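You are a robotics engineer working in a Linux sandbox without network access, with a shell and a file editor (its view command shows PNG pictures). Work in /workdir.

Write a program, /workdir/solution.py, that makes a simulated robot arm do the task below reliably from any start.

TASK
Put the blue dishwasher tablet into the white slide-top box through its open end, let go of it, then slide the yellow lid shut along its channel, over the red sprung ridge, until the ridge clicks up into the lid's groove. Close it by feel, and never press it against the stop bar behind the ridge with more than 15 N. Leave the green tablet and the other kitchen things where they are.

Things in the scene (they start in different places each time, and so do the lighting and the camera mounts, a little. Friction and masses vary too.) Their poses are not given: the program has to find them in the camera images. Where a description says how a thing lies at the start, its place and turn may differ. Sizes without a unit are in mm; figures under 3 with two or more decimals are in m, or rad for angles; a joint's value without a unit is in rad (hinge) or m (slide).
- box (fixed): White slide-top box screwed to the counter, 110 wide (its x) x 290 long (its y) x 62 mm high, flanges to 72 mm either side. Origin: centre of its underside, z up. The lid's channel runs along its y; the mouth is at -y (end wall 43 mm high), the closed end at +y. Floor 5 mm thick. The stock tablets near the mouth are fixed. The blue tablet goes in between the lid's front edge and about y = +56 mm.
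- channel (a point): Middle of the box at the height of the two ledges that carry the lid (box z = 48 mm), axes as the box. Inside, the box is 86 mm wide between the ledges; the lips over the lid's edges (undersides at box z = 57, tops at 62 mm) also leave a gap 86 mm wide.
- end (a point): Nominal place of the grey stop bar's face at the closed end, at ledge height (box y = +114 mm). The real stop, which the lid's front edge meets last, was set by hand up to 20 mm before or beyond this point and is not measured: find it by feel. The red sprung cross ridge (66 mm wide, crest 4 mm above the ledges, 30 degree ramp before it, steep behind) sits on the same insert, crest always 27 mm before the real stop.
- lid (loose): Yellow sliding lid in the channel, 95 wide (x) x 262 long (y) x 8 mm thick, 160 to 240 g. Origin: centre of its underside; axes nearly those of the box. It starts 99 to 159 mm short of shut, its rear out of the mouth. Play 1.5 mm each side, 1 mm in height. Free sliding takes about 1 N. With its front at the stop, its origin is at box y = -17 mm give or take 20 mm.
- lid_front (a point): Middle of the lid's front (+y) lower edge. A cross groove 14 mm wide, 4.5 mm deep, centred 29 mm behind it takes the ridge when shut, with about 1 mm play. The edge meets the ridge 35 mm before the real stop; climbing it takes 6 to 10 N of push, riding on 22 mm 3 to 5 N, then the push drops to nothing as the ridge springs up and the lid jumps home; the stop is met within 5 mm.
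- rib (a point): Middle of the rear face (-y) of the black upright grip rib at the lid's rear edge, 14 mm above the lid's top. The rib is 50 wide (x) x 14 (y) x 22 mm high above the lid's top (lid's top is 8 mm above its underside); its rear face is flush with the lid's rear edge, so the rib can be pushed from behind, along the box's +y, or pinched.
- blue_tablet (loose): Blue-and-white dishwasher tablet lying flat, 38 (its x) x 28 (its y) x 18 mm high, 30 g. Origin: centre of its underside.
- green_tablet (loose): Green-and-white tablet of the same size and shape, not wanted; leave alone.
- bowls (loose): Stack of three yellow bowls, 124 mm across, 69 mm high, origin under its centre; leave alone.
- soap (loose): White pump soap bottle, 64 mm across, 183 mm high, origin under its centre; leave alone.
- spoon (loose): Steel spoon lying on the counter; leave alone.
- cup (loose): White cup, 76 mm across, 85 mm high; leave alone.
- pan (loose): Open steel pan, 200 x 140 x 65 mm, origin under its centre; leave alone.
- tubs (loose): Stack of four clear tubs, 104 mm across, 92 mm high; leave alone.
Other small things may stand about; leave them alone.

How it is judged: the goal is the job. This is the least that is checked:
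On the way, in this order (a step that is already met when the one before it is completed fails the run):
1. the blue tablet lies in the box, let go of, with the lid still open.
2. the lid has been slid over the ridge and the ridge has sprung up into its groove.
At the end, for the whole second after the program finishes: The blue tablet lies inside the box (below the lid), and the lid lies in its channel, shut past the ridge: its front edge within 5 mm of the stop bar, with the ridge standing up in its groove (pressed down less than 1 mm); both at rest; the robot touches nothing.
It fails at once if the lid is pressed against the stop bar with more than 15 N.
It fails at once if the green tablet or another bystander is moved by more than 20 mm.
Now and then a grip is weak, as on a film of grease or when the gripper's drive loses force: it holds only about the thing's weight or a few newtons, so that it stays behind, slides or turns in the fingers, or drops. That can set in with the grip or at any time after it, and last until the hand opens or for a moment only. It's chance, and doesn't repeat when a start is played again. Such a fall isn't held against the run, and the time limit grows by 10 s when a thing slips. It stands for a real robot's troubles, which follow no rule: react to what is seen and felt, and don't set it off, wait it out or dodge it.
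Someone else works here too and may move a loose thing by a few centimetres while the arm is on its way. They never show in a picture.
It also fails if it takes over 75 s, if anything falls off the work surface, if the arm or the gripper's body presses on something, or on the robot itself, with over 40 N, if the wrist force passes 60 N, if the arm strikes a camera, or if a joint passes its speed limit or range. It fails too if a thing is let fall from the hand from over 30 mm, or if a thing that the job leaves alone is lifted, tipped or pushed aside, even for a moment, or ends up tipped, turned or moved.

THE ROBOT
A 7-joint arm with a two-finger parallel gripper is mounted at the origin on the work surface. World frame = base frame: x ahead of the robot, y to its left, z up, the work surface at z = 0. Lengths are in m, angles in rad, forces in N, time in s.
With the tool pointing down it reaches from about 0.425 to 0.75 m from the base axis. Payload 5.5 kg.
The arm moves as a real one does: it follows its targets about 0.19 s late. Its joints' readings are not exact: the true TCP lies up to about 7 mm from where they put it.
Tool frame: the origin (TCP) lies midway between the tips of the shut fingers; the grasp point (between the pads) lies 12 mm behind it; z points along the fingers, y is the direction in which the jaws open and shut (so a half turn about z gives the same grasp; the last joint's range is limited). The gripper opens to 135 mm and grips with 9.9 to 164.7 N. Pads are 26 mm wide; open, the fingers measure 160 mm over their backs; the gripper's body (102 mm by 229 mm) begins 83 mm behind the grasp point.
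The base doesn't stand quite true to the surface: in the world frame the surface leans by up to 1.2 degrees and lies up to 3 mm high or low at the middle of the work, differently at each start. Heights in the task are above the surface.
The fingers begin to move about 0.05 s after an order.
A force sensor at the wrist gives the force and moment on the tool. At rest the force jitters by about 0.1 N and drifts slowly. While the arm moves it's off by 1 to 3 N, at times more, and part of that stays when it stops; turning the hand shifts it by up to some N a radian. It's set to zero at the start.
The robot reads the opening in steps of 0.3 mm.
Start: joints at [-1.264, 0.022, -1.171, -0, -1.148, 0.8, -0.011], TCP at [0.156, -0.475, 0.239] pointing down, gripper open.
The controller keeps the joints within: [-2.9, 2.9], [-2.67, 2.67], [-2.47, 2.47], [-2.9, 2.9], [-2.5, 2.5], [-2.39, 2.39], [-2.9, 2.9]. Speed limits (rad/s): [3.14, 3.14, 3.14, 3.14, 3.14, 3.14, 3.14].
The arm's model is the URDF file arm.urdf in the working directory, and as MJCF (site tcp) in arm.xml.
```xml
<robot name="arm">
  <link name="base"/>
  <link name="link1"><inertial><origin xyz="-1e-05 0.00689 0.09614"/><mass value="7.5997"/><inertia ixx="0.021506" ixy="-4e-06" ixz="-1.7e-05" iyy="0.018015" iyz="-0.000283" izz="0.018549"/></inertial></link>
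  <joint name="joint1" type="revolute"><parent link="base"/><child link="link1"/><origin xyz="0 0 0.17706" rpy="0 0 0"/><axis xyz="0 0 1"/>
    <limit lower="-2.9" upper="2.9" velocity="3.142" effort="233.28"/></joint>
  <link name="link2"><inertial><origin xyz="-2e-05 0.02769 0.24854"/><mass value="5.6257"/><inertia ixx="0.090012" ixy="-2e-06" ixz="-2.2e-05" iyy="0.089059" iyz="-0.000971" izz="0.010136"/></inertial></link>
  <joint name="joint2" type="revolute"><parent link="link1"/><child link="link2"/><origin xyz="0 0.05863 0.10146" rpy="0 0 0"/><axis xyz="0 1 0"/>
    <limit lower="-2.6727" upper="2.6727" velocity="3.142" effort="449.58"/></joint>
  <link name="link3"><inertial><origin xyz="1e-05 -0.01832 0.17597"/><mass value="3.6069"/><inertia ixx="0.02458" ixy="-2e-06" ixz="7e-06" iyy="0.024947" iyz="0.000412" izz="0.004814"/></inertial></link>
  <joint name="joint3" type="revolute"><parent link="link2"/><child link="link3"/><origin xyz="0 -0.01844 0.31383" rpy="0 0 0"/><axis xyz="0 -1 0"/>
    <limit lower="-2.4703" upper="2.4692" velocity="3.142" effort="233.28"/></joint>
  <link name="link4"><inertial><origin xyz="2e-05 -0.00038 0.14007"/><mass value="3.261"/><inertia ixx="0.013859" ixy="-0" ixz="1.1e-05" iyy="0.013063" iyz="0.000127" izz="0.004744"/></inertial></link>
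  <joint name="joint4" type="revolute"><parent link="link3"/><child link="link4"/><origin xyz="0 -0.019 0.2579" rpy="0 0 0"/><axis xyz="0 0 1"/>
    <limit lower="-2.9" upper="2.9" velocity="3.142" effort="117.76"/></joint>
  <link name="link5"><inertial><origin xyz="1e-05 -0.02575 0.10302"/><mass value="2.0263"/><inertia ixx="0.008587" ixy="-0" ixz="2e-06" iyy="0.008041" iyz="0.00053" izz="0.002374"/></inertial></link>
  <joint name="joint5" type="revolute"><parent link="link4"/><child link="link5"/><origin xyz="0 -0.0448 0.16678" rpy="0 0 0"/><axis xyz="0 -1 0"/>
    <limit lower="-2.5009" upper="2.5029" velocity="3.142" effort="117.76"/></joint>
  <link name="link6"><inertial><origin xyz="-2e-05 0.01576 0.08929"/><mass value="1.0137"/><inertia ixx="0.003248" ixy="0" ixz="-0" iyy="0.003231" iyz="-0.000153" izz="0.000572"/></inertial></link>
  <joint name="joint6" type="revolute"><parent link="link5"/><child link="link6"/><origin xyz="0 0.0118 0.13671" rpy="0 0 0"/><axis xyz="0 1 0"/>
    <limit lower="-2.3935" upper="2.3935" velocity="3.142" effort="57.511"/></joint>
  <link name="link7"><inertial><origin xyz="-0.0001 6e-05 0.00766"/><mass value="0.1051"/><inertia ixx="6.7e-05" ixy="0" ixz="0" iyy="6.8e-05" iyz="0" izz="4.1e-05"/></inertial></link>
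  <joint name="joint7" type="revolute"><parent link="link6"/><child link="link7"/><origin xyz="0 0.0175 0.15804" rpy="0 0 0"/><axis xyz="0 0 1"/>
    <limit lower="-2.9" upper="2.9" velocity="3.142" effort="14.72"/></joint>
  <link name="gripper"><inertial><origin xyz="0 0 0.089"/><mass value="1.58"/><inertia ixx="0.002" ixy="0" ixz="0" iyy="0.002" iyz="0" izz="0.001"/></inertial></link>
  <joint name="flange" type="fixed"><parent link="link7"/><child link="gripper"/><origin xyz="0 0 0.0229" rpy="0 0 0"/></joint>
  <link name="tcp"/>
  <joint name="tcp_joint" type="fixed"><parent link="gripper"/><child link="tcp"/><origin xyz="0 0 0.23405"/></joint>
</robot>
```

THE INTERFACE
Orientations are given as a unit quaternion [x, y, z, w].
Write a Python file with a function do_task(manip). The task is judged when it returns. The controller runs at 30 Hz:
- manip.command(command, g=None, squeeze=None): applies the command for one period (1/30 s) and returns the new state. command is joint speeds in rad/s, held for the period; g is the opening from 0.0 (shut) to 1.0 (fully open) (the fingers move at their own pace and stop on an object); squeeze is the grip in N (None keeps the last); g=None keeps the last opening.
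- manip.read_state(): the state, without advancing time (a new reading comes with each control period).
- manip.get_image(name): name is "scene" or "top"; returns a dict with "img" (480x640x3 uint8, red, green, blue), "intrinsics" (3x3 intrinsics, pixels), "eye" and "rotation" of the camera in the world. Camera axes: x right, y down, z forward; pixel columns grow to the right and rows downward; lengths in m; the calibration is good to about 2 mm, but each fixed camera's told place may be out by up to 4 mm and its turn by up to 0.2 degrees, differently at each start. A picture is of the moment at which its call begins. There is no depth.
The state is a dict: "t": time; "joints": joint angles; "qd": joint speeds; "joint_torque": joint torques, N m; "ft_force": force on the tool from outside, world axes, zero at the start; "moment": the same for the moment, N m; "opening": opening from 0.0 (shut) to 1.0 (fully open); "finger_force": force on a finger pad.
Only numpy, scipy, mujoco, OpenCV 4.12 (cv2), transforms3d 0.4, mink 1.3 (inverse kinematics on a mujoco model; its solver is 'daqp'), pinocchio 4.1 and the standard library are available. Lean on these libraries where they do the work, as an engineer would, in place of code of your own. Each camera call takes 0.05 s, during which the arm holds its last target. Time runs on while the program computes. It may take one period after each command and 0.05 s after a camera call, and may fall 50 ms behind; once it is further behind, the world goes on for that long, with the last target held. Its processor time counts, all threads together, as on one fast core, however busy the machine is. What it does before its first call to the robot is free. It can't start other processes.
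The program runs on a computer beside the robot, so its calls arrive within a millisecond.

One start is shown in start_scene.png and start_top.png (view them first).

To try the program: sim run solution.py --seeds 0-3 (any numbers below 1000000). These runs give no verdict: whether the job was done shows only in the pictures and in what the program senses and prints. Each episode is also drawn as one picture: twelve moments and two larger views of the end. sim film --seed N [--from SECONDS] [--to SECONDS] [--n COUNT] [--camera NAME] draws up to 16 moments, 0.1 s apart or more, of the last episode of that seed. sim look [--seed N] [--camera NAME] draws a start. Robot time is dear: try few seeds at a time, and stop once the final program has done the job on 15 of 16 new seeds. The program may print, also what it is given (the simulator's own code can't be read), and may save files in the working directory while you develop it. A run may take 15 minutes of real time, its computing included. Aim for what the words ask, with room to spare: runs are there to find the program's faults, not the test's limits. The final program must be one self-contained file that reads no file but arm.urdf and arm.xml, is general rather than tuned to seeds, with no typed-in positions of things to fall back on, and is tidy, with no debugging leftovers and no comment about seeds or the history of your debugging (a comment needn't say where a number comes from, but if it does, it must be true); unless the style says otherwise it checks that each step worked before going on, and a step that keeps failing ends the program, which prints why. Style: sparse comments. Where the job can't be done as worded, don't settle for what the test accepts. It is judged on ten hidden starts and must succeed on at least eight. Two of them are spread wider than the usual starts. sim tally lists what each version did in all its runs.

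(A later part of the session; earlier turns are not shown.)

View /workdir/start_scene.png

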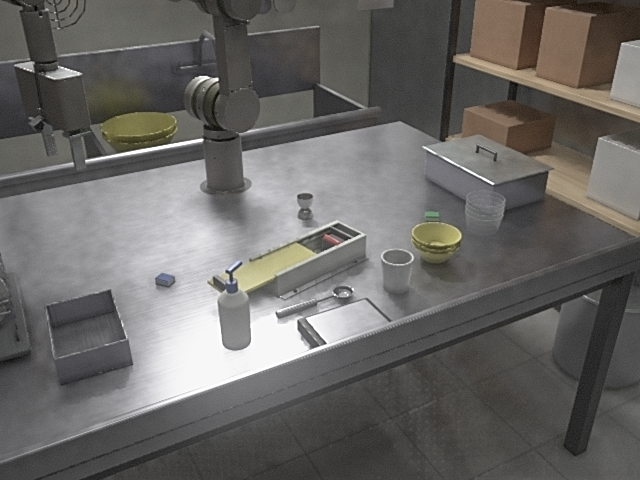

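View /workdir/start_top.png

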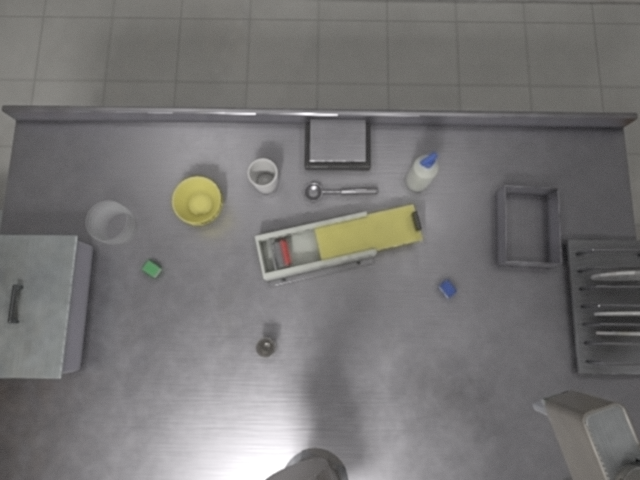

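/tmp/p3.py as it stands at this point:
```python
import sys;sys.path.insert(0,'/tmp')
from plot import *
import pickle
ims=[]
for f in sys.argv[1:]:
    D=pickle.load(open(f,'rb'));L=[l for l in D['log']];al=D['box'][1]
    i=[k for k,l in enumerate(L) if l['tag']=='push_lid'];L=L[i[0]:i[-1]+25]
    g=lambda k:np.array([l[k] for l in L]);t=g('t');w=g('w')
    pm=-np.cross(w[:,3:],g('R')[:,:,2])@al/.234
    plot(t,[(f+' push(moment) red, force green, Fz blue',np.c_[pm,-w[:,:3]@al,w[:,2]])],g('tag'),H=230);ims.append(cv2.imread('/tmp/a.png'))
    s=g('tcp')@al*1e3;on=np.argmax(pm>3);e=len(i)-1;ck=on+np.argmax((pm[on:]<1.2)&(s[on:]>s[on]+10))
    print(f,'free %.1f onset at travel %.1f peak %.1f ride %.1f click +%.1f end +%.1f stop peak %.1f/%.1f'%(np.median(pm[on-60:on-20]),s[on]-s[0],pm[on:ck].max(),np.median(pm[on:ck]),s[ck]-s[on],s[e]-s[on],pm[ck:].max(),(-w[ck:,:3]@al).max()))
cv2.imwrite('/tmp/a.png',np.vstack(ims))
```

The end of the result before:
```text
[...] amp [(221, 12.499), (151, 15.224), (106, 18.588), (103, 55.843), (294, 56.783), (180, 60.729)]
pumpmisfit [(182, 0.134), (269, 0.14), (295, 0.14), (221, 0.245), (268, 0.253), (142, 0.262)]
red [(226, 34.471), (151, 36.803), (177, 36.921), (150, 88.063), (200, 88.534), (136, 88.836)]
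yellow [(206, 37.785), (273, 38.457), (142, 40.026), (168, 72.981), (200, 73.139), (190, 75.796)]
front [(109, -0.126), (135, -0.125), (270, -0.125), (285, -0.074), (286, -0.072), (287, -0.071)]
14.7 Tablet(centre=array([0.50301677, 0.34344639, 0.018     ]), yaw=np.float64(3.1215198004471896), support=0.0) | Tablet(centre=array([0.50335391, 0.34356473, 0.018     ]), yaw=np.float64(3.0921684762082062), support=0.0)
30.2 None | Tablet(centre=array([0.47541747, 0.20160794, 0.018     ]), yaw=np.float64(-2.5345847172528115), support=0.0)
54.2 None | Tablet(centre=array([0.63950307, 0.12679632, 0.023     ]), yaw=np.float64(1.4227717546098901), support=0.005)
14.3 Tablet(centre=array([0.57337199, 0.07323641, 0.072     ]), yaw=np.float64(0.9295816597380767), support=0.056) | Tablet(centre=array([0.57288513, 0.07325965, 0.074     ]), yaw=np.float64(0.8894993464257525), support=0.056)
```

```bash
cd /workdir; mv logs/* old; cat solution.py devtail.py > dev.py; sim run dev.py --seeds 130,202,221,11; python /tmp/p3.py logs/*.pkl
```

```text
seed 130: ran (58.4 s)
  peaks (forces smoothed over 0.04 s; joint_speed as a share of its limit): {'wrist_N': 14.5, 'joint_speed': 0.61}; upsets: ['blue_tablet was moved 34 mm at 1.1 s']
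  printed:
    0.2 s: sliding the lid in to get at the tablet
      3.7 lower_until_touch -> (False, array([ 415.8, -323.5,   65. ]))
      9.9 look_at_box -> (np.float64(-1.5), 'aim', np.float64(-5.8), [array([  47.2, -313.5])])
      11.6 approach_tablet -> (array([ 467.8, -240.8,   20. ]), 90, np.float64(62.0), 'seen', array([ 468., -241.,   20.]))
      16.5 lower_until_touch -> (True, array([ 468.4, -240.9,    1.8]))
      18.6 grip -> (np.float64(28.0), 25.000224765390158)
      19.6 pick -> [1.8 3.8]
      22.7 lower_until_touch -> (False, array([ 428. , -122.1,   74.1]))
      28.2 look_at_box -> (np.float64(-93.5), 'aim', np.float64(-55.5), [])
      31.4 sight_held_tablet -> [-0.8 15. ]
      37.4 lower_until_touch -> (True, array([436.4,   5.1,  12.6]))
      38.8 place -> 3.8
      40.3 look_at_box -> (np.float64(-93.0), 'aim', np.float64(-55.0), [array([  3.6, -53.2])])
      43.2 lower_until_touch -> (False, array([ 416.7, -316.9,   68.3]))
      56.9 look_at_box -> (np.float64(29.0), 'aim', np.float64(9.5), [])
      56.9 close_lid -> 29.0
    The tablet is in the box and the lid is shut.
    logs/r26539341.pkl end 56.9
seed 202: ran (58.63 s)
  peaks (forces smoothed over 0.04 s; joint_speed as a share of its limit): {'wrist_N': 12.12, 'joint_speed': 0.58}
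  printed:
    0.2 s: sliding the lid in to get at the tablet
      4.2 lower_until_touch -> (False, array([ 574.8, -362.1,   65.1]))
      10.2 look_at_box -> (np.float64(-5.5), 'aim', np.float64(-7.8), [array([   1.5, -373.8])])
      12.1 approach_tablet -> (array([ 576.7, -354. ,   12. ]), 31, np.float64(72.0), 'seen', array([ 576.7, -353.9,   12. ]))
      16.7 lower_until_touch -> (True, array([ 577. , -354.6,   -1.6]))
      18.7 grip -> (np.float64(37.8), 25.000076238065958)
      19.7 pick -> [-1.6  5.2]
      22.5 lower_until_touch -> (False, array([ 554.8, -174.8,   72.5]))
      27.6 look_at_box -> (np.float64(-81.5), 'aim', np.float64(-45.8), [])
      30.8 sight_held_tablet -> [0.4 1.9]
      37.2 lower_until_touch -> (True, array([538.4, -26.5,  10.3]))
      38.6 place -> 0.1
      40.2 look_at_box -> (np.float64(-81.5), 'aim', np.float64(-45.8), [array([  3.1, -44.9])])
      43.2 lower_until_touch -> (False, array([ 573.9, -358.2,   65.1]))
      57.1 look_at_box -> (np.float64(28.5), 'aim', np.float64(9.2), [])
      57.1 close_lid -> 28.5
    The tablet is in the box and the lid is shut.
    logs/r26538402.pkl end 57.1
seed 221: ran (42.4 s)
  peaks (forces smoothed over 0.04 s; joint_speed as a share of its limit): {'wrist_N': 12.52, 'joint_speed': 0.64}; upsets: ['blue_tablet was moved 17 mm at 2.7 s']
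  printed:
      3.9 approach_tablet -> (array([434.6, 437.6,   6. ]), 177, np.float64(62.0), 'seen', array([434.6, 437.6,   6. ]))
      8.3 lower_until_touch -> (True, array([435. , 438.1,  -3.5]))
      10.4 grip -> (np.float64(28.0), 25.00082418322563)
      11.5 pick -> [-3.5  3.9]
      14.9 sight_held_tablet -> [-3.6  9.9]
      21.3 lower_until_touch -> (True, array([536.1, 165. ,   7.4]))
      22.7 place -> -1.5
      24.3 look_at_box -> (np.float64(-72.0), 'aim', np.float64(-41.0), [array([  1.4, -39.3])])
      27.3 lower_until_touch -> (False, array([ 565.6, -154. ,   63.3]))
      40.9 look_at_box -> (np.float64(30.0), 'aim', np.float64(10.0), [])
      40.9 close_lid -> 30.0
    The tablet is in the box and the lid is shut.
    logs/r26528806.pkl end 40.9
seed 11: ran (42.6 s)
  peaks (forces smoothed over 0.04 s; joint_speed as a share of its limit): {'wrist_N': 14.19, 'joint_speed': 0.63}
  printed:
      2.6 approach_tablet -> (array([ 430.7, -271. ,   16. ]), 69, np.float64(62.0), 'seen', array([ 430.4, -271.1,   16. ]))
      7.4 lower_until_touch -> (True, array([ 431.3, -271.3,   -0.7]))
      9.5 grip -> (np.float64(28.0), 24.999600425362587)
      10.5 pick -> [-0.7  3.8]
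      13.9 sight_held_tablet -> [-6.7  0.3]
      20.4 lower_until_touch -> (True, array([513.8, 190.9,   5.6]))
      21.9 place -> -3.1
      23.4 look_at_box -> (np.float64(-94.5), 'aim', np.float64(-56.5), [array([  0.3, -57.1])])
      26.4 lower_until_touch -> (False, array([ 420.2, -132.8,   61.6]))
      41.1 look_at_box -> (np.float64(30.5), 'aim', np.float64(10.2), [])
      41.1 close_lid -> 30.5
    The tablet is in the box and the lid is shut.
    logs/r26530140.pkl end 41.1
seed 11 drawn, picture: /workdir/pics/film_45_11.png
seed 130 drawn, picture: /workdir/pics/film_45_130.png
seed 202 drawn, picture: /workdir/pics/film_45_202.png
seed 221 drawn, picture: /workdir/pics/film_45_221.png
4 run
logs/r26528806.pkl free 0.5 onset at travel 88.8 peak 9.5 ride 4.3 click +28.9 end +32.7 stop peak 3.5/3.5
logs/r26530140.pkl free 0.4 onset at travel 114.5 peak 9.1 ride 3.8 click +28.6 end +32.8 stop peak 5.4/5.3
logs/r26538402.pkl free 0.7 onset at travel 99.4 peak 9.7 ride 5.1 click +29.3 end +32.7 stop peak 3.7/3.4
logs/r26539341.pkl free 0.5 onset at travel 107.0 peak 8.5 ride 4.0 click +28.6 end +32.8 stop peak 3.7/3.7
```

View /workdir/pics/film_45_130.png

```bash
cd /workdir; cat solution.py
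```

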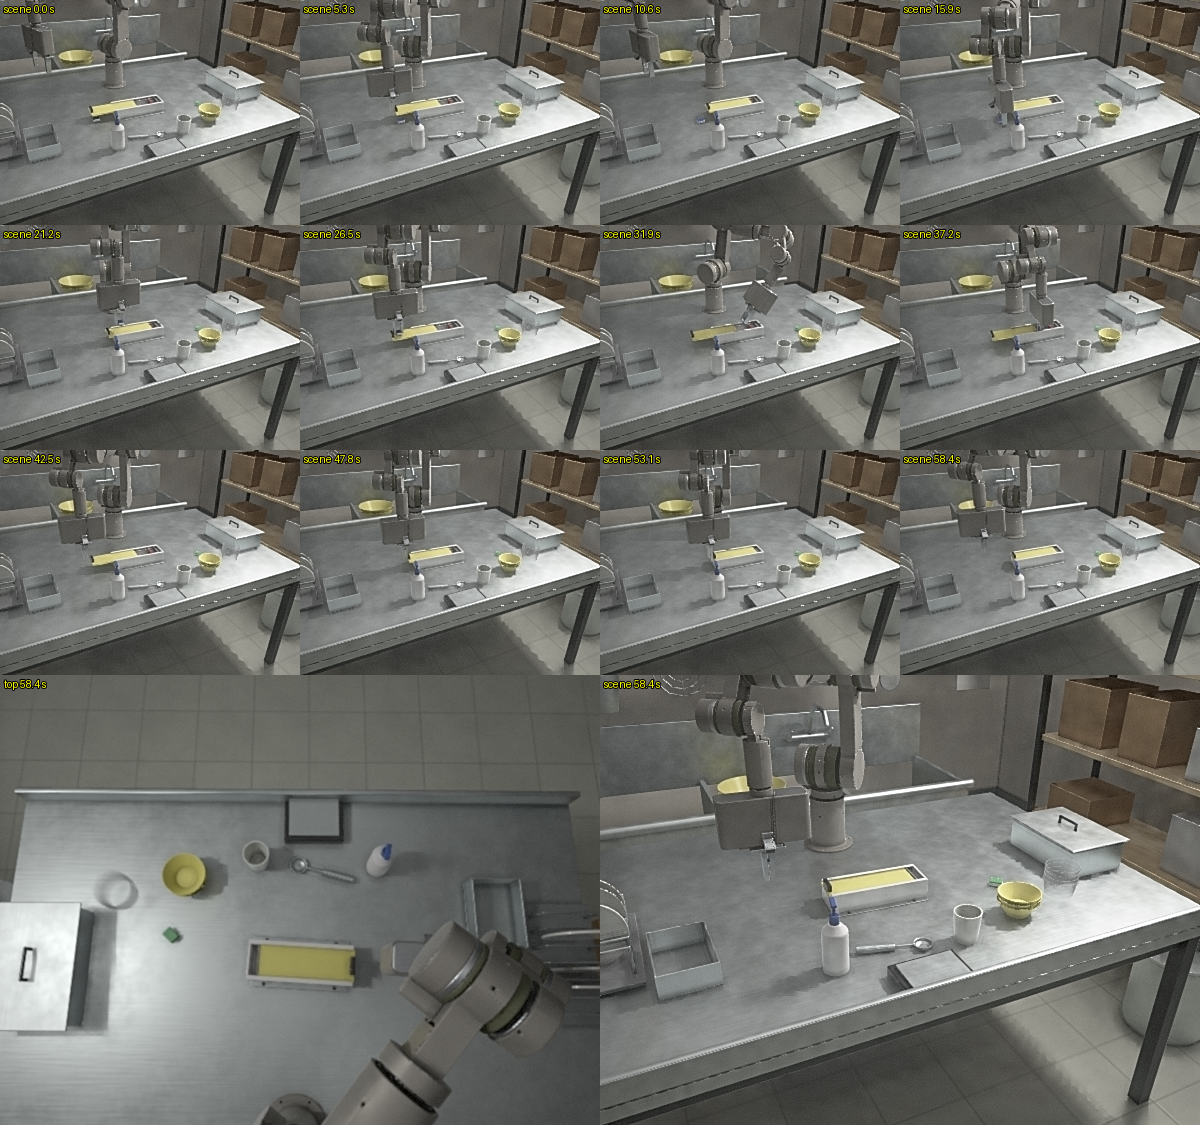

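```text
"""Put the blue tablet into the slide-top box, then push the lid shut by feel."""
from dataclasses import dataclass

import cv2
import mink
import mujoco
import numpy as np
from scipy.ndimage import map_coordinates
from scipy.optimize import least_squares
from scipy.spatial.transform import Rotation
from scipy.special import ndtr

DT = 1 / 30
UP = np.array([0.0, 0.0, 1.0])

TABLET = np.array([0.038, 0.028, 0.018])
FLOOR_TOP, RIDGE_TOP, LID_TOP = 0.005, 0.050, 0.056
LID_LENGTH, LID_WIDTH, RIB_DEPTH = 0.262, 0.095, 0.014
# Places of the lid's front edge along the channel, from the middle of the red ridge.
NARROWEST_AT, RAMP_AT, SHUT_AT = -0.064, -0.003, 0.030
SOAP_RADIUS, SOAP_TOP = 0.040, 0.190

STROKE, FINGER, PAD = 0.135, 0.0125, 0.026
SENSOR_TO_TCP = 0.234
# Corners of the gripper's body and of the bracket on its side, in the tool frame.
HAND = np.array([[[-0.051, -0.115, -0.234], [0.051, 0.115, -0.095]],
                 [[-0.065, -0.030, -0.140], [0.0, 0.030, -0.090]]])

TRAVEL_HEIGHT = 0.12
GRIP_HEIGHT = 0.003
FINGER_ROOM = 0.017
STANDOFF = 0.025
SQUEEZE = 25.0
ATTEMPTS = 4


class Failure(Exception):
    """The job cannot go on."""


class Retry(Exception):
    """A step went wrong and may be tried again."""


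def heading(yaw):
    return np.array([np.cos(yaw), np.sin(yaw), 0.0])


def azimuth(vector):
    return np.arctan2(vector[1], vector[0])


def unit(vector):
    return vector / np.linalg.norm(vector)


def at_height(point, z):
    return np.array([point[0], point[1], z])


def tool_rotation(yaw, lean):
    """Tool pointing down with its jaws along yaw, then turned by the rotation vector lean."""
    jaws = heading(yaw)
    return Rotation.from_rotvec(lean).as_matrix() @ np.column_stack([np.cross(UP, jaws), jaws, -UP])


# Seeing

class View:
    """A white-balanced picture, its colour maps and its camera geometry."""

    def __init__(self, shots):
        self.K = np.asarray(shots[0]["intrinsics"], float)
        self.eye = np.asarray(shots[0]["eye"], float)
        self.R = Rotation.from_quat(shots[0]["rotation"]).as_matrix()
        img = sum(s["img"].astype(np.float32) for s in shots) / len(shots)
        neutral = np.median(img[120:400:6, ::6].reshape(-1, 3), axis=0)
        r, g, b = cv2.split(img * (neutral.mean() / neutral))
        self.white = np.minimum(np.minimum(r, g), b)
        blue = b - np.maximum(r, g)
        tint = cv2.medianBlur(np.clip(blue, 0, 255).astype(np.uint8), 41)
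        self.blue = blue - tint
        self.yellow = np.minimum(r, g) - b
        self.red = r - g - np.abs(g - b)

    def on_plane(self, uv, z):
        uv = np.asarray(uv, float)
        rays = np.concatenate([uv, np.ones_like(uv[..., :1])], -1) @ np.linalg.inv(self.K).T @ self.R.T
        return self.eye + rays * (z - self.eye[2]) / rays[..., 2:]

    def project(self, points):
        p = (points - self.eye) @ self.R @ self.K.T
        return p[..., :2] / p[..., 2:]

    def sample(self, channel, points):
        uv = self.project(points)
        return map_coordinates(channel, [uv[..., 1], uv[..., 0]], order=1, mode="nearest")


@dataclass
class Box:
    """Frame of the channel, with its origin on the surface under the middle of the red ridge."""
    origin: np.ndarray
    along: np.ndarray
    lid_front: float = 0.0

    @property
    def across(self):
        return np.cross(self.along, UP)

    def point(self, x, y, z):
        return self.origin + np.stack(np.broadcast_arrays(x, y, z), -1) @ np.array([self.across, self.along, UP])

    def local(self, point):
        return np.array([self.across, self.along, UP]) @ (point - self.origin)

    def height_under(self, top, pixel):
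        """Height of what a tablet seen at this pixel lies on: counter, box floor or box top."""
        x, y, _ = self.local(top.on_plane(pixel, FLOOR_TOP + TABLET[2]))
        if abs(x) < 0.037 and self.lid_front + 0.006 < y < -0.015:
            return FLOOR_TOP
        x, y, _ = self.local(top.on_plane(pixel, LID_TOP + TABLET[2]))
        return LID_TOP if abs(x) < 0.055 and self.lid_front - LID_LENGTH < y < 0.08 else 0.0

    def lid_shelters(self, tablet):
        """Whether the tablet lies too near the overhanging lid for the fingers to get down around it."""
        x, y, _ = self.local(tablet.centre)
        distance = np.hypot(max(abs(x) - LID_WIDTH / 2, 0), max(self.lid_front - LID_LENGTH - y, 0))
        return tablet.support == 0 and y < self.lid_front - LID_LENGTH / 2 and distance < 0.058


@dataclass
class Tablet:
    """Middle of the upper face, direction of its length, and nominal height of what it lies on."""
    centre: np.ndarray
    yaw: float
    support: float

    @property
    def inside(self):
        return self.support == FLOOR_TOP


def blobs(channel, level, min_area, trim=0.5):
    """Pixel lists of the patches above level, each trimmed at a share of its own peak."""
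    smooth = cv2.GaussianBlur(channel, (0, 0), 0.8)
    _, labels, stats, _ = cv2.connectedComponentsWithStats((smooth > level).astype(np.uint8))
    found = []
    for i in 1 + np.flatnonzero(stats[1:, cv2.CC_STAT_AREA] >= min_area):
        x, y, w, h, _ = stats[i]
        v, u = np.nonzero(labels[y:y + h, x:x + w] == i)
        values = smooth[v + y, u + x]
        found.append(np.c_[u + x, v + y][values > trim * np.percentile(values, 85)])
    return found


def blue_blobs(top):
    return [b for b in blobs(top.blue, 6, 50) if len(b) < 400 and top.blue[b[:, 1], b[:, 0]].mean() > 9]


def yellow_extent(top, starts, direction):
    """Distance from each start, along direction, at which the yellow falls to half."""
    steps = np.arange(0.0, 0.07, 0.0005)
    profiles = top.sample(top.yellow, starts[:, None] + steps[:, None] * direction)
    return steps[np.argmax(profiles < 0.5 * np.median(profiles[:, :12], axis=1, keepdims=True), axis=1)]


def find_box(top):
    """The box, from a yellow patch of the lid's size that points at a red one."""
    ridges = [top.on_plane(b.mean(0), RIDGE_TOP) for b in blobs(top.red, 15, 40)]
    for pixels in blobs(top.yellow, 18, 1500):
        centre, size, angle = cv2.minAreaRect(top.on_plane(pixels, LID_TOP)[:, :2].astype(np.float32) * 1000)
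        if abs(max(size) / 1000 - LID_LENGTH) > 0.03 or abs(min(size) / 1000 - LID_WIDTH) > 0.02:
            continue
        centre = at_height(np.array(centre) / 1000, LID_TOP)
        axis = heading(np.radians(angle + 90 * (size[1] > size[0])))
        for ridge in ridges:
            rough = Box(at_height(ridge, 0.0), axis * np.sign((ridge - centre) @ axis))
            x, y, _ = rough.local(centre)
            if abs(x) > 0.02 or not 0.12 < -y < 0.32:
                continue
            ys = y + np.linspace(-0.10, 0.115, 30)
            spine = rough.point(x, ys, LID_TOP)
            middle = x + (yellow_extent(top, spine, rough.across) - yellow_extent(top, spine, -rough.across)) / 2
            offset, slope = least_squares(lambda p: p[0] + p[1] * ys - middle, [0.0, 0.0],
                                          loss="soft_l1", f_scale=0.001).x
            box = Box(rough.point(offset / 2, 0.0, 0.0), unit(rough.along + slope * rough.across))
            box.lid_front = find_lid_front(top, box)
            return box
    raise Failure("cannot see the box's lid and ridge")


def find_lid_front(top, box):
    ys = np.arange(0.06, -0.22, -0.0005)
    lanes = top.sample(top.yellow, box.point(np.linspace(-0.033, 0.033, 12)[:, None], ys, LID_TOP))
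    profile = np.percentile(lanes, 70, axis=0)
    if profile.max() < 18:
        raise Failure("cannot see the lid")
    first = np.argmax(profile > 0.4 * profile.max())
    return ys[np.argmax(profile > 0.5 * np.median(profile[first + 10:first + 30]))]


def stereo_height(top, scene, pixels, low, high):
    """Height at which the scene picture best confirms a blue patch of the top picture, and how well."""
    heights = np.arange(low, high, 0.002)
    match = [scene.sample(scene.blue, top.on_plane(pixels, z)).mean() for z in heights]
    return heights[np.argmax(match)], max(match)


def long_axis(points):
    return azimuth(np.linalg.eigh(np.cov(points[:, :2].T))[1][:, 1])


def fit_tablet(top, pixels, z):
    """Centre, yaw and relative misfit of a tablet-sized rectangle fitted to a blue patch at height z."""
    guess = top.on_plane(pixels.mean(0), z)
    u, v = np.round(pixels.mean(0)).astype(int)
    patch = np.mgrid[u - 13:u + 14, v - 13:v + 14].reshape(2, -1).T
    values = np.maximum(map_coordinates(top.blue, patch.T[::-1], order=0, mode="nearest"), -3)
    xy = (top.on_plane(patch, z) - guess)[:, :2] * 1000

    def residual(p):
        c, s = np.cos(p[2]), np.sin(p[2])
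        local = np.abs((xy - p[:2]) @ np.array([[c, -s], [s, c]]))
        return p[3] * ndtr((TABLET[:2] * 500 - local) / 2.5).prod(1) + p[4] - values

    fit = least_squares(residual, [0.0, 0.0, long_axis(top.on_plane(pixels, z)), values.max(), 0.0], method="lm")
    return guess + at_height(fit.x[:2] / 1000, 0.0), fit.x[2], np.sqrt(np.mean(fit.fun ** 2)) / abs(fit.x[3])


def within_reach(point):
    return 0.3 < np.linalg.norm(point[:2]) < 0.8


def find_tablet(top, scene, box, soap, max_misfit=0.12):
    """The tablet by its blue face, or None."""
    fits = []
    for pixels in blue_blobs(top):
        if soap is not None and np.linalg.norm(top.on_plane(pixels.mean(0), soap[2]) - soap) < 0.025:
            continue
        support = box.height_under(top, pixels.mean(0))
        nominal = support + TABLET[2]
        if support == FLOOR_TOP:
            return Tablet(top.on_plane(pixels.mean(0), nominal), 0.0, support)
        z, match = stereo_height(top, scene, pixels, nominal - 0.012, nominal + 0.013)
        centre, yaw, misfit = fit_tablet(top, pixels, z if match > 14 else nominal)
        # On the lid, yellow bleeds into the face and spoils its shape.
        if (misfit < max_misfit or support == LID_TOP and len(pixels) > 60) and within_reach(centre):
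            fits.append((misfit, Tablet(centre, yaw, support)))
    return min(fits, key=lambda fit: fit[0])[1] if fits else None


def find_fallen_tablet(top, first, first_place, hand, box):
    """The tablet, any face up, as what has changed since the first picture, or None.

    The hand must be where it was for the first picture.
    """
    mask = np.zeros(first.white.shape, np.uint8)
    cv2.circle(mask, np.round(first.project(first_place)).astype(int).tolist(), 18, 1, -1)
    empty = cv2.inpaint(np.clip(first.white, 0, 255).astype(np.uint8), mask, 3, cv2.INPAINT_NS)
    change = np.abs(top.white - empty * np.median(top.white[::4, ::4] / np.maximum(empty[::4, ::4], 1)))
    rib = box.point(0.0, box.lid_front - LID_LENGTH + RIB_DEPTH / 2, LID_TOP + 0.01)

    def plausible(pixels):
        middle = pixels.mean(0)
        return (np.ptp(pixels, axis=0).max() < 33 and within_reach(top.on_plane(middle, 0.0))
                and np.linalg.norm(top.on_plane(middle, rib[2]) - rib) > 0.018
                and np.linalg.norm((top.on_plane(middle, hand[2] + 0.05) - hand)[:2]) > 0.16)

    patches = list(filter(plausible, blobs(change, 9, 60, trim=0.25)))
    if not patches:
        return None
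    mask[:] = 0
    patch = max(patches, key=lambda b: change[b[:, 1], b[:, 0]].sum())
    cv2.fillConvexPoly(mask, cv2.convexHull(patch.astype(np.int32)), 1)
    # The patch takes in the shadow; the upper face is its blue part or else its lightest.
    inner = cv2.erode(mask, np.ones((3, 3), np.uint8)) > 0
    level = np.percentile(top.white[mask > 0], [15, 95]).mean()
    faces = blobs(top.blue * mask, 15, 80) or blobs(np.where(inner, top.white - level, -5), 0, 20, trim=0.0)
    pixels = max(faces, key=len, default=patch)
    support = box.height_under(top, pixels.mean(0))
    points = top.on_plane(pixels, support + TABLET[2])
    return Tablet(points.mean(0), long_axis(points), support)


def find_soap(top, scene):
    """The soap bottle's blue pump, the one thing tall enough to meet the gripper's body, or None."""
    matches = [(stereo_height(top, scene, b, 0.13, 0.20)[1], b) for b in blue_blobs(top)
               if fit_tablet(top, b, TABLET[2])[2] > 0.1]
    match, pixels = max(matches, key=lambda m: m[0], default=(0.0, None))
    return top.on_plane(pixels.mean(0), SOAP_TOP - 0.02) if match > 7 else None


def neighbours(top, tablet):
    """Ground points that other things near the tablet may take up, from the edges in the picture."""
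    contrast = np.clip(100 * np.log(cv2.GaussianBlur(top.white, (0, 0), 0.8) + 20) - 320, 0, 255)
    v, u = np.nonzero(cv2.Canny(contrast.astype(np.uint8), 22, 42, L2gradient=True))
    base = tablet.centre[2] - TABLET[2]
    reach = np.linalg.norm((top.on_plane(np.c_[u, v], base + TABLET[2] / 2) - tablet.centre)[:, :2], axis=1)
    keep = (reach > 0.032) & (reach < 0.13)
    u, v, reach = u[keep], v[keep], reach[keep]
    mask = np.zeros(top.white.shape, np.uint8)
    mask[v, u] = 1
    chains = cv2.connectedComponents(mask)[1][v, u]
    # Edges that stay close to the tablet are its own shadow.
    pixels = np.c_[u, v][np.isin(chains, chains[reach > 0.055])]
    return np.vstack([top.on_plane(pixels, z) for z in (base, max(base, 0.04))])


# Planning

@dataclass
class Grasp:
    point: np.ndarray
    yaw: float
    opening: float
    tight: bool


def soap_clearance(soap, points, rotation):
    """Least distance between the soap bottle and the hand, with the TCP at any of the points."""
    if soap is None:
        return np.inf
    rim = np.array([at_height(soap + SOAP_RADIUS * heading(a), z)
                    for a in np.linspace(0, 2 * np.pi, 16, endpoint=False)
                    for z in np.linspace(0.10, SOAP_TOP, 5)])
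    local = ((rim - np.atleast_2d(points)[:, None]) @ rotation)[..., None, :]
    beyond = np.maximum(HAND[:, 0] - local, local - HAND[:, 1])
    return (np.linalg.norm(np.maximum(beyond, 0), axis=-1) + np.minimum(beyond.max(-1), 0)).min()


def plan_grasp(top, tablet, soap):
    """Grasp across the tablet's width, or its length if that leaves clearly more room."""
    offsets = neighbours(top, tablet) - tablet.centre
    options = []
    for turn, width, bonus in ((np.pi / 2, TABLET[1], 0.004), (0.0, TABLET[0], 0.0)):
        yaw = (tablet.yaw + turn) % np.pi
        jaws = heading(yaw)
        lane = offsets[np.abs(offsets @ np.cross(UP, jaws)) < PAD / 2 + 0.010] @ jaws
        gaps = np.array([np.min(s * lane[s * lane > 0], initial=1.0) for s in (1, -1)]) - width / 2
        room = np.minimum((gaps - FINGER) / 2, FINGER_ROOM)
        clear = soap_clearance(soap, tablet.centre - TABLET[2] * UP, tool_rotation(yaw, np.zeros(3)))
        score = min(room.min(), clear) + bonus
        room = np.maximum(room, 0.012)
        point = tablet.centre + jaws * (room[0] - room[1]) / 2
        options.append((score, Grasp(point, yaw, width + room.sum(), room.min() < FINGER_ROOM)))
    return max(options, key=lambda option: option[0])[1]


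def plan_push(box, soap, start):
    """Jaw yaw and lean with which the hand pushes the rib and keeps clear of the soap bottle."""
< truncated lines 352-445 >
        duration = max(np.linalg.norm(point - p0) / speed, wrist_turn / 1.1, np.linalg.norm(lean - lean0) / 0.55, 0.45)
        for t in np.linspace(0, 1, round(duration / DT) + 1)[1:]:
            s = t ** 3 * (10 - 15 * t + 6 * t * t)
            self.point = p0 + s * (point - p0) + 4 * s * (1 - s) * bow
            self.yaw, self.lean = yaw0 + s * (yaw - yaw0), lean0 + s * (lean - lean0)
            self.step()

    def rise(self):
        if self.point[2] < TRAVEL_HEIGHT - 0.005:
            self.move(at_height(self.point, TRAVEL_HEIGHT), lean=self.lean, speed=0.11)

    def lower_until_touch(self, *stages):
        """Go down through (height, speed) stages; True if something is met on the way."""
        for height, speed in stages:
            while self.point[2] > height:
                self.point = self.point - UP * speed * DT
                self.step()
                if self.wrench[2] > 4.5:
                    self.point = at_height(self.point, self.tcp[2] + 0.001)
                    return True
        return False

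    def contact_offset(self):
        """Where, sideways from the TCP, the hand is resting on something."""
        fx, fy, fz, mx, my, _ = self.mean_wrench()
        return np.array([-my - SENSOR_TO_TCP * fx, mx - SENSOR_TO_TCP * fy, 0.0]) / max(fz, 1.0)

    def advance(self, direction, speed, limit):
        """Push on for one period; return the push, taken from the wrist moment, which is steadier than the force."""
        self.point = self.point + direction * speed * DT
        self.step()
        push = -np.cross(self.wrench[3:], self.rotation[:, 2]) @ direction / SENSOR_TO_TCP
        if max(push, -self.wrench[:3] @ direction - 1.5) > limit:
            self.point = self.point - 0.004 * direction
            raise Retry(f"the lid resists with over {limit:.0f} N")
        return push

    def slide(self, direction, distance):
        end = self.point @ direction + distance
        while self.point @ direction < end:
            self.advance(direction, 0.04, 8)
        self.wait(0.3)
        self.back_off(direction)

    def back_off(self, direction):
        self.point = self.point - 0.004 * direction
        self.move(self.point - 0.014 * direction, lean=self.lean)


# The job

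class Job:
    def __init__(self, manip):
        self.arm = Arm(manip)
        self.manip = manip
        self.home = self.arm.point, self.arm.yaw
        self.soap = None
        self.surface = 0.0
        self.aim_error = np.zeros(3)
        self.miss = None
        self.look()
        self.box = find_box(self.top)
        self.open_at = min(self.box.lid_front, -0.085)
        self.tablet = self.blue_face(max_misfit=0.22)
        self.first_view, self.first_tablet = self.top, self.tablet

    def view(self, name):
        return View([self.manip.get_image(name) for _ in range(2)])

    def look(self):
        self.arm.settle()
        self.top, self.scene = self.view("top"), self.view("scene")
        soap = find_soap(self.top, self.scene)
        if soap is not None and (self.soap is None or np.linalg.norm(soap - self.soap) < 0.06):
            self.soap = soap

    def look_at_box(self, *pose):
        self.arm.rise()
        self.arm.move(*pose)
        self.look()
        self.box.lid_front = find_lid_front(self.top, self.box)

    def blue_face(self, **options):
        return find_tablet(self.top, self.scene, self.box, self.soap, **options)

    def survey(self):
        """Find the tablet again from the start pose."""
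        self.look_at_box(*self.home)
        if self.first_tablet is None:
            self.tablet = self.first_tablet = self.blue_face(max_misfit=0.22)
        else:
            self.tablet = self.blue_face() or find_fallen_tablet(
                self.top, self.first_view, self.first_tablet.centre, self.home[0], self.box)

    def lid_in_the_way(self):
        return self.box.lid_front < -0.04 and (self.tablet is None or self.box.lid_shelters(self.tablet))

    def report(self, trouble):
        print(f"{self.arm.state['t']:.1f} s: {trouble}")

    def approach_tablet(self):
        """Stop beside the tablet, out of the top camera's line of sight, and plan the grasp afresh."""
        arm, centre = self.arm, self.tablet.centre
        grasp = plan_grasp(self.top, self.tablet, self.soap)
        side = np.cross(UP, unit(at_height(centre, 0.0))) * np.sign(centre[1] - self.top.eye[1])
        arm.set_opening(grasp.opening)
        arm.move(at_height(centre + 0.09 * side, TRAVEL_HEIGHT + 0.01), grasp.yaw)
        self.look()
        fresh = self.blue_face()
        if fresh is None or np.linalg.norm((fresh.centre - centre)[:2]) < 0.005:
            return grasp
        self.tablet = fresh
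        if self.lid_in_the_way():
            raise Retry("the tablet has been moved up to the lid")
        return plan_grasp(self.top, fresh, self.soap)

    def pick(self):
        """Grasp and lift the tablet; return the height felt under it and how far it reaches below the fingertips."""
        arm = self.arm
        grasp = self.approach_tablet()
        centre = self.tablet.centre
        base = centre[2] - TABLET[2]
        # After a miss, if the tablet has not moved, aim off by what the fingers felt.
        missed_here = self.miss and np.linalg.norm((self.miss[0] - centre)[:2]) < 0.005
        nudge = self.miss[1] if missed_here else np.zeros(3)
        point = grasp.point + nudge
        arm.set_opening(grasp.opening)
        arm.move(at_height(point, TRAVEL_HEIGHT), arm.yaw + (grasp.yaw - arm.yaw + np.pi / 2) % np.pi - np.pi / 2, speed=0.15)
        arm.move(at_height(point, max(base + 0.035, 0.085 if grasp.tight else 0.0)), speed=0.1)
        arm.tare()
        if not arm.lower_until_touch((base + 0.028, 0.025), (base - 0.025, 0.012)):
            raise Retry("felt no surface under the tablet")
        ground = arm.tcp[2]
        touching_side = heading(arm.yaw) * np.sign(arm.contact_offset() @ heading(arm.yaw))
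        if ground > base + 0.045:
            self.miss = centre, nudge - 0.006 * touching_side
            raise Retry("a finger met something beside the tablet")
        # The joints stick on small reversals, so the grip height is reached from well above.
        arm.move(at_height(point, ground + 0.014))
        arm.wait(0.1)
        arm.move(at_height(point, ground + GRIP_HEIGHT))
        arm.settle()
        width = self.grip(grasp.opening)
        if np.abs(TABLET - width).min() > 0.003:
            arm.set_opening(grasp.opening)
            arm.wait(0.3)
            self.miss = centre, nudge + 0.008 * touching_side
            raise Retry(f"the fingers closed to {width * 1000:.0f} mm, not on the tablet")
        self.miss, arm.holding = None, True
        overhang = arm.tcp[2] - ground
        arm.rise()
        return ground, overhang

    def grip(self, opening):
        """Close the fingers, once more if they feel slack, and return the width held."""
        arm = self.arm
        arm.set_opening(0.0)
        arm.wait(0.5)
        if arm.opening > 0.012 and arm.state["finger_force"] < SQUEEZE / 2:
            self.report("the grip is slack")
            arm.set_opening(opening)
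            arm.wait(0.6)
            arm.set_opening(0.0)
            arm.wait(0.5)
        return arm.opening

    def sight_held_tablet(self, point, overhang):
        """Lean the hand so the top camera sees the tablet; return how far it is from where the arm puts it."""
        arm, box = self.arm, self.box
        to_eye = self.top.eye - point
        tilt = np.radians(40) + np.arctan2(to_eye @ box.along, to_eye[2])
        arm.move(point, lean=tilt * np.cross(UP, box.along))
        arm.settle()
        top = self.view("top")
        # The far end of the blue face is shaded and partly hidden, so its near edge is measured.
        pads, _, fingers = arm.rotation.T
        length = TABLET[0] if arm.opening < TABLET[:2].mean() else TABLET[1]
        edge = arm.tcp - fingers * (TABLET[2] - overhang) - pads * np.sign(pads @ box.along) * length / 2
        for pixels in blobs(top.blue, 8, 50):
            offsets = top.on_plane(pixels, edge[2]) - edge
            error = np.mean(offsets @ box.across) * box.across + np.percentile(offsets @ box.along, 4) * box.along
            if np.linalg.norm(error) < 0.025:
                return error
        self.report("cannot see the tablet in the hand; going in by feel")
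        return self.aim_error

    def place(self, overhang):
        arm, box = self.arm, self.box
        spot = box.point(0.0, box.lid_front + min(0.038, (-0.010 - box.lid_front) / 2), 0.0)
        arm.move(at_height(spot, TRAVEL_HEIGHT), azimuth(box.along) + np.pi / 2, speed=0.22)
        error = self.sight_held_tablet(at_height(spot, 0.095), overhang)
        self.aim_error = box.across * (error @ box.across)
        spot = spot - error
        for _ in range(ATTEMPTS):
            arm.move(at_height(spot, 0.085), speed=0.1)
            arm.tare()
            if not arm.lower_until_touch((0.025, 0.022), (-0.012, 0.010)):
                raise Failure("felt no floor in the box")
            if arm.tcp[2] < 0.040:
                break
            self.report("caught on the edge of the opening")
            spot = spot - 0.008 * unit(arm.contact_offset())
            arm.move(at_height(arm.point, 0.095), speed=0.1)
        else:
            raise Failure("the tablet keeps catching on the edge of the opening")
        self.surface = np.clip(arm.tcp[2] - overhang - FLOOR_TOP, -0.008, 0.008)
        arm.holding = False
        arm.set_opening(arm.opening + 0.008)
        arm.wait(0.4)
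        arm.rise()

    def push_pose(self, height=None):
        """TCP place, jaw yaw and lean a little behind the rib, at pushing height unless another is given."""
        box = self.box
        start = box.point(0.0, box.lid_front - LID_LENGTH - FINGER - STANDOFF, self.surface + 0.060) - self.aim_error
        yaw, lean = plan_push(box, self.soap, start)
        return at_height(start, height or start[2] + PAD / 2 * np.linalg.norm(lean)), yaw, lean

    def lower_beside_rib(self, point, yaw, lean):
        arm = self.arm
        arm.move(at_height(point, TRAVEL_HEIGHT), yaw, lean)
        arm.move(at_height(point, 0.095), yaw, lean, speed=0.06)
        arm.tare()
        if arm.lower_until_touch((point[2], 0.025)):
            arm.rise()
            raise Failure("something is in the way beside the lid's rib")
        arm.tare()

    def slide_lid_in(self):
        """Slide the lid to just short of the ridge, to free a tablet under its overhang."""
        self.report("sliding the lid in to get at the tablet")
        self.arm.set_opening(0.0)
        self.lower_beside_rib(*self.push_pose())
        self.arm.slide(self.box.along, STANDOFF + RAMP_AT - 0.010 - self.box.lid_front)
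        self.survey()

    def draw_lid_back(self, resting_height):
        """Open the lid again by its rib, tablet in hand; resting_height is the TCP's with the tablet on the counter."""
        arm, box = self.arm, self.box
        rib_front = RIB_DEPTH - LID_LENGTH
        yaw, lean = plan_push(box, self.soap, box.point(0.0, self.open_at + rib_front, LID_TOP))
        reach = arm.opening / 2 + FINGER if abs(heading(yaw) @ box.along) > 0.7 else TABLET[0] / 2
        height = resting_height + LID_TOP + 0.008 + TABLET[0] / 2 * np.linalg.norm(lean)
        self.lower_beside_rib(box.point(0.0, box.lid_front + rib_front + reach + STANDOFF, height), yaw, lean)
        arm.slide(-box.along, STANDOFF + box.lid_front - self.open_at)
        self.look_at_box(at_height(arm.point - 0.06 * box.along, TRAVEL_HEIGHT), yaw, lean)
        if box.lid_front > NARROWEST_AT:
            raise Failure("the lid does not open far enough")

    def load_tablet(self):
        for _ in range(ATTEMPTS):
            try:
                if self.lid_in_the_way():
                    self.slide_lid_in()
                if self.tablet is None:
                    raise Failure("cannot see the blue tablet")
                ground, overhang = self.pick()
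                if self.box.lid_front > NARROWEST_AT:
                    self.draw_lid_back(ground + overhang - self.tablet.support)
                self.place(overhang)
                self.look_at_box(*self.push_pose(TRAVEL_HEIGHT))
                self.tablet = self.blue_face()
                if not (self.tablet and self.tablet.inside):
                    raise Retry("the blue face is not to be seen in the box")
            except Retry as trouble:
                self.report(trouble)
                if self.arm.holding:
                    raise Failure("the lid sticks, with the tablet still in the hand") from trouble
                self.survey()
            if self.tablet and self.tablet.inside:
                return
        raise Failure("could not get the tablet into the box")

    def push_lid(self):
        """Push until the ridge has clicked and the stop is just felt."""
        arm, along = self.arm, self.box.along
        front = max(self.box.lid_front, RAMP_AT)
        ridge = arm.point @ along + STANDOFF + front - self.box.lid_front
        approach = 0.008 if front < 0.01 else 0.003
        while arm.advance(along, 0.03 if arm.point @ along < ridge - 0.014 else approach, 13) < 2.5:
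            if arm.point @ along > ridge + 0.02:
                raise Retry("did not feel the ridge")

        # From here the lid's place is known by feel.
        shut = arm.tcp @ along + SHUT_AT - front
        while arm.tcp @ along < shut - 0.012:
            arm.advance(along, 0.008, 13)
        # A slipping joint makes the push dip too; only after the click does it stay low as the hand moves on.
        click = arm.tcp @ along
        while arm.tcp @ along < click + 0.0015:
            if arm.advance(along, 0.0025, 9) > 1.5:
                click = max(click, arm.tcp @ along)
            if click > shut + 0.005:
                raise Retry("did not feel the click")
        while arm.advance(along, 0.002, 9) < 2.5:
            if arm.tcp @ along > click + 0.008:
                raise Retry("did not feel the stop")

    def close_lid(self):
        lookout = self.push_pose(TRAVEL_HEIGHT)
        self.arm.set_opening(0.0)
        for _ in range(ATTEMPTS):
            self.lower_beside_rib(*self.push_pose())
            try:
                self.push_lid()
                trouble = None
            except Retry as error:
                trouble = error
            self.arm.back_off(self.box.along)
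            self.look_at_box(*lookout)
            if self.box.lid_front > SHUT_AT - (0.002 if trouble else 0.003):
                return
            self.report(trouble or "the lid looks short of the stop")
        raise Failure("the lid does not shut")


def do_task(manip):
    try:
        job = Job(manip)
        job.load_tablet()
        job.close_lid()
        print("The tablet is in the box and the lid is shut.")
    except Failure as failure:
        print(f"Stopped: {failure}.")
```

```bash
cd /workdir; cat > /tmp/scan3.py <<'E'
import sys;sys.path.insert(0,'/workdir')
from solution import *
import pickle
c=pickle.load(open('/workdir/data/s1.pkl','rb'))['top'][0]
out=[];pu=[]
for s in range(100,300):
    im=cv2.imread(f'/tmp/lk/{s}.png')[...,::-1];top=View([dict(c,img=im)]);box=find_box(top)
    f=im.astype('f4');m=np.median(f[120:400:6,::6].reshape(-1,3),axis=0);f*=m.mean()/m;green=f[...,1]-np.maximum(f[...,0],f[...,2])
    soap=max((top.on_plane(b.mean(0),.17) for b in blue_blobs(top) if top.on_plane(b.mean(0),.17)[0]<.85),key=lambda p:p[0])
    for n,ch in(('b',top.blue),('g',green)):
        for b in blobs(ch,13,50):
            p=top.on_plane(b.mean(0),.018)
            if len(b)>260 or p[0]>.69: continue
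            y=long_axis(top.on_plane(b,.018))
            out.append((round(np.linalg.norm((p-soap)[:2])*1e3),s,n,[round(1e3*soap_clearance(soap,at_height(p,0),tool_rotation((y+t)%np.pi,np.zeros(3)))) for t in(np.pi/2,0)]))
    st=box.point(0,box.lid_front-.262-.0375,.06);py,pl=plan_push(box,soap,st)
    pu.append((round(1e3*soap_clearance(soap,st+np.linspace(0,.19,20)[:,None]*box.along,tool_rotation(py,pl))),s,round(np.degrees(np.linalg.norm(pl))),round(np.degrees(py-azimuth(box.along))),(box.local(soap)*1e3).round()[:2]-[0,round((box.lid_front-.262)*1e3)]))
print(sorted(out)[:10]);
for p in sorted(pu,key=lambda p:(-p[2],p[0]))[:14]: print(p)
E
python /tmp/scan3.py
```

```text
[(162, 281, 'b', [45, 4]), (164, 205, 'b', [29, 21]), (173, 129, 'b', [10, 62]), (174, 112, 'g', [42, 24]), (181, 171, 'b', [66, 20]), (183, 235, 'g', [75, 25]), (185, 190, 'g', [55, 32]), (188, 252, 'g', [82, 32]), (193, 290, 'g', [82, 29]), (198, 191, 'b', [37, 88])]
(-5, 220, 24, 0, array([ 43., -70.]))
(1, 276, 24, 0, array([ 60., -70.]))
(8, 196, 24, 90, array([  50., -136.]))
(34, 288, 24, 0, array([ 97., -71.]))
(35, 132, 24, 0, array([ 97., -73.]))
(37, 284, 24, 0, array([ 95., -91.]))
(38, 219, 24, 0, array([100., -73.]))
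(40, 126, 24, 0, array([101., -84.]))
(42, 189, 24, 0, array([  89., -133.]))
(20, 169, 12, 0, array([104., -51.]))
(21, 135, 12, 0, array([105., -26.]))
(21, 257, 12, 0, array([105., -24.]))
(23, 103, 12, 0, array([107.,  38.]))
(23, 222, 12, 0, array([106.,  98.]))
```

```bash
cd /workdir; python - <<'E'
s=open('solution.py').read()
def rep(a,b,n=1):
    global s
    assert s.count(a)==n,(a,s.count(a)); s=s.replace(a,b)
def between(a,b,new):
    global s
    i=s.index(a);j=s.index(b,i); s=s[:i]+new+s[j:]
rep('''# Corners of the gripper's body and of the bracket on its side, in the tool frame.''','''# Corners of the gripper's body, the bracket on its side and the shut fingers, in the tool frame.''')
rep('''[0.0, 0.030, -0.090]]])''','''[0.0, 0.030, -0.090]],
                 [[-PAD / 2, -FINGER, -0.095], [PAD / 2, FINGER, 0.0]]])''')
rep("np.linspace(0.10, SOAP_TOP, 5)","np.linspace(0.05, SOAP_TOP, 8)")
between("def plan_push","# Moving",'''def plan_push(box, soap, start):
    """TCP start, jaw yaw and lean for moving the rib, leaning and shifted away from the soap bottle as needed."""
    away = 0.0 if soap is None else -np.sign(box.local(soap)[0])
    path = np.linspace(0.0, 0.19, 10)[:, None] * box.along
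    options = [(start + tilt * (0.02 * away * box.across + 0.007 * UP), azimuth(box.along) + turn, away * tilt * box.along)
               for tilt in np.radians([0, 12, 24, 35]) for turn in (0.0, np.pi / 2)]
    return max(options, key=lambda o: min(soap_clearance(soap, o[0] + path, tool_rotation(*o[1:])), 0.02))


''')
rep('''        yaw, lean = plan_push(box, self.soap, start)
        return at_height(start, height or start[2] + PAD / 2 * np.linalg.norm(lean)), yaw, lean''','''        start, yaw, lean = plan_push(box, self.soap, start)
        return at_height(start, height or start[2]), yaw, lean''')
rep("        yaw, lean = plan_push(box, self.soap, box.point(0.0, self.open_at","        _, yaw, lean = plan_push(box, self.soap, box.point(0.0, self.open_at")
rep("STANDOFF + RAMP_AT - 0.010 - self","STANDOFF + RAMP_AT - 0.016 - self")
rep("ridge - 0.014","ridge - 0.017")
rep('''        arm.move(at_height(point, TRAVEL_HEIGHT), arm.yaw + (grasp.yaw - arm.yaw + np.pi / 2) % np.pi - np.pi / 2, speed=0.15)
''','''        shortest_turn = (grasp.yaw - arm.yaw + np.pi / 2) % np.pi - np.pi / 2
        arm.move(at_height(point, TRAVEL_HEIGHT), arm.yaw + shortest_turn, speed=0.15)
''')
rep('''# Places of the lid's front edge along the channel, from the middle of the red ridge.
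''','''# The lid's front edge, from the middle of the red ridge: just open enough to load, at the ramp, and shut.
''')
open('solution.py','w').write(s)
E
sed -i 's/py,pl=plan_push(box,soap,st)/st,py,pl=plan_push(box,soap,st)/' /tmp/scan3.py; python /tmp/scan3.py; mv logs/* old; cat solution.py devtail.py > dev.py; sim run dev.py --seeds 220,196; python /tmp/p3.py logs/*.pkl
```

```text
[(162, 281, 'b', [45, 4]), (164, 205, 'b', [29, 21]), (173, 129, 'b', [10, 62]), (174, 112, 'g', [42, 24]), (181, 171, 'b', [66, 20]), (183, 235, 'g', [75, 25]), (185, 190, 'g', [55, 32]), (188, 252, 'g', [82, 32]), (193, 290, 'g', [82, 29]), (198, 191, 'b', [37, 88])]
(12, 220, 35, 0, array([ 43., -70.]))
(25, 276, 35, 0, array([ 60., -70.]))
(35, 196, 35, 0, array([  50., -136.]))
(43, 132, 24, 0, array([ 97., -73.]))
(43, 288, 24, 0, array([ 97., -71.]))
(11, 298, 12, 90, array([  -8., -139.]))
(22, 219, 12, 0, array([100., -73.]))
(22, 284, 12, 0, array([ 95., -91.]))
(23, 126, 12, 0, array([101., -84.]))
(24, 189, 12, 0, array([  89., -133.]))
(25, 169, 12, 0, array([104., -51.]))
(26, 135, 12, 0, array([105., -26.]))
(26, 257, 12, 0, array([105., -24.]))
(27, 222, 12, 0, array([106.,  98.]))
seed 220: ran (41.83 s)
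  peaks (forces smoothed over 0.04 s; joint_speed as a share of its limit): {'wrist_N': 12.46, 'joint_speed': 0.46}
  printed:
      2.0 approach_tablet -> (array([ 528.8, -337.1,   10. ]), 174, np.float64(62.0), 'seen', array([ 528.6, -337.2,   10. ]))
      6.9 lower_until_touch -> (True, array([ 529.3, -337.4,   -6.8]))
      9.0 grip -> (np.float64(28.0), 24.99953715247102)
      10.1 pick -> [-6.8  3.9]
      13.7 sight_held_tablet -> [0.  0.7]
      19.9 lower_until_touch -> (True, array([598.7, 124.3,  10.7]))
      21.3 place -> 1.7
      22.9 look_at_box -> (np.float64(-106.5), 'aim', np.float64(-68.5), [array([  3.3, -63.8])])
      25.6 lower_until_touch -> (False, array([ 666.4, -206.9,   71. ]))
      40.3 look_at_box -> (np.float64(30.5), 'aim', np.float64(10.2), [])
      40.3 close_lid -> 30.5
    The tablet is in the box and the lid is shut.
    logs/r26662954.pkl end 40.3
seed 196: ran (42.6 s)
  peaks (forces smoothed over 0.04 s; joint_speed as a share of its limit): {'wrist_N': 13.23, 'joint_speed': 0.53}; upsets: ['blue_tablet was moved 32 mm at 1.2 s']
  printed:
      1.9 approach_tablet -> (array([ 496.8, -308.6,   16. ]), 125, np.float64(62.0), 'seen', array([ 496.8, -308.6,   16. ]))
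      6.8 lower_until_touch -> (True, array([ 497.3, -308.9,   -2.7]))
    8.9 s: the grip is slack
      10.1 grip -> (np.float64(28.0), 24.99985121190548)
      11.2 pick -> [-2.7  3.2]
      14.7 sight_held_tablet -> [0.3 0.4]
      20.5 lower_until_touch -> (True, array([553.2, 150.6,  13.1]))
      21.9 place -> 4.9
      23.5 look_at_box -> (np.float64(-89.5), 'aim', np.float64(-51.5), [array([  2.6, -52.4])])
      26.1 lower_until_touch -> (False, array([ 622. , -179.5,   73.4]))
      41.1 look_at_box -> (np.float64(30.5), 'aim', np.float64(10.2), [])
      41.1 close_lid -> 30.5
    The tablet is in the box and the lid is shut.
    logs/r26663106.pkl end 41.1
seed 196 drawn, picture: /workdir/pics/film_47_196.png
seed 220 drawn, picture: /workdir/pics/film_47_220.png
2 run
logs/r26662954.pkl free 0.5 onset at travel 122.9 peak 8.0 ride 3.6 click +28.5 end +32.2 stop peak 3.1/3.0
logs/r26663106.pkl free 0.6 onset at travel 111.2 peak 9.7 ride 5.2 click +28.8 end +32.4 stop peak 2.9/2.7
```

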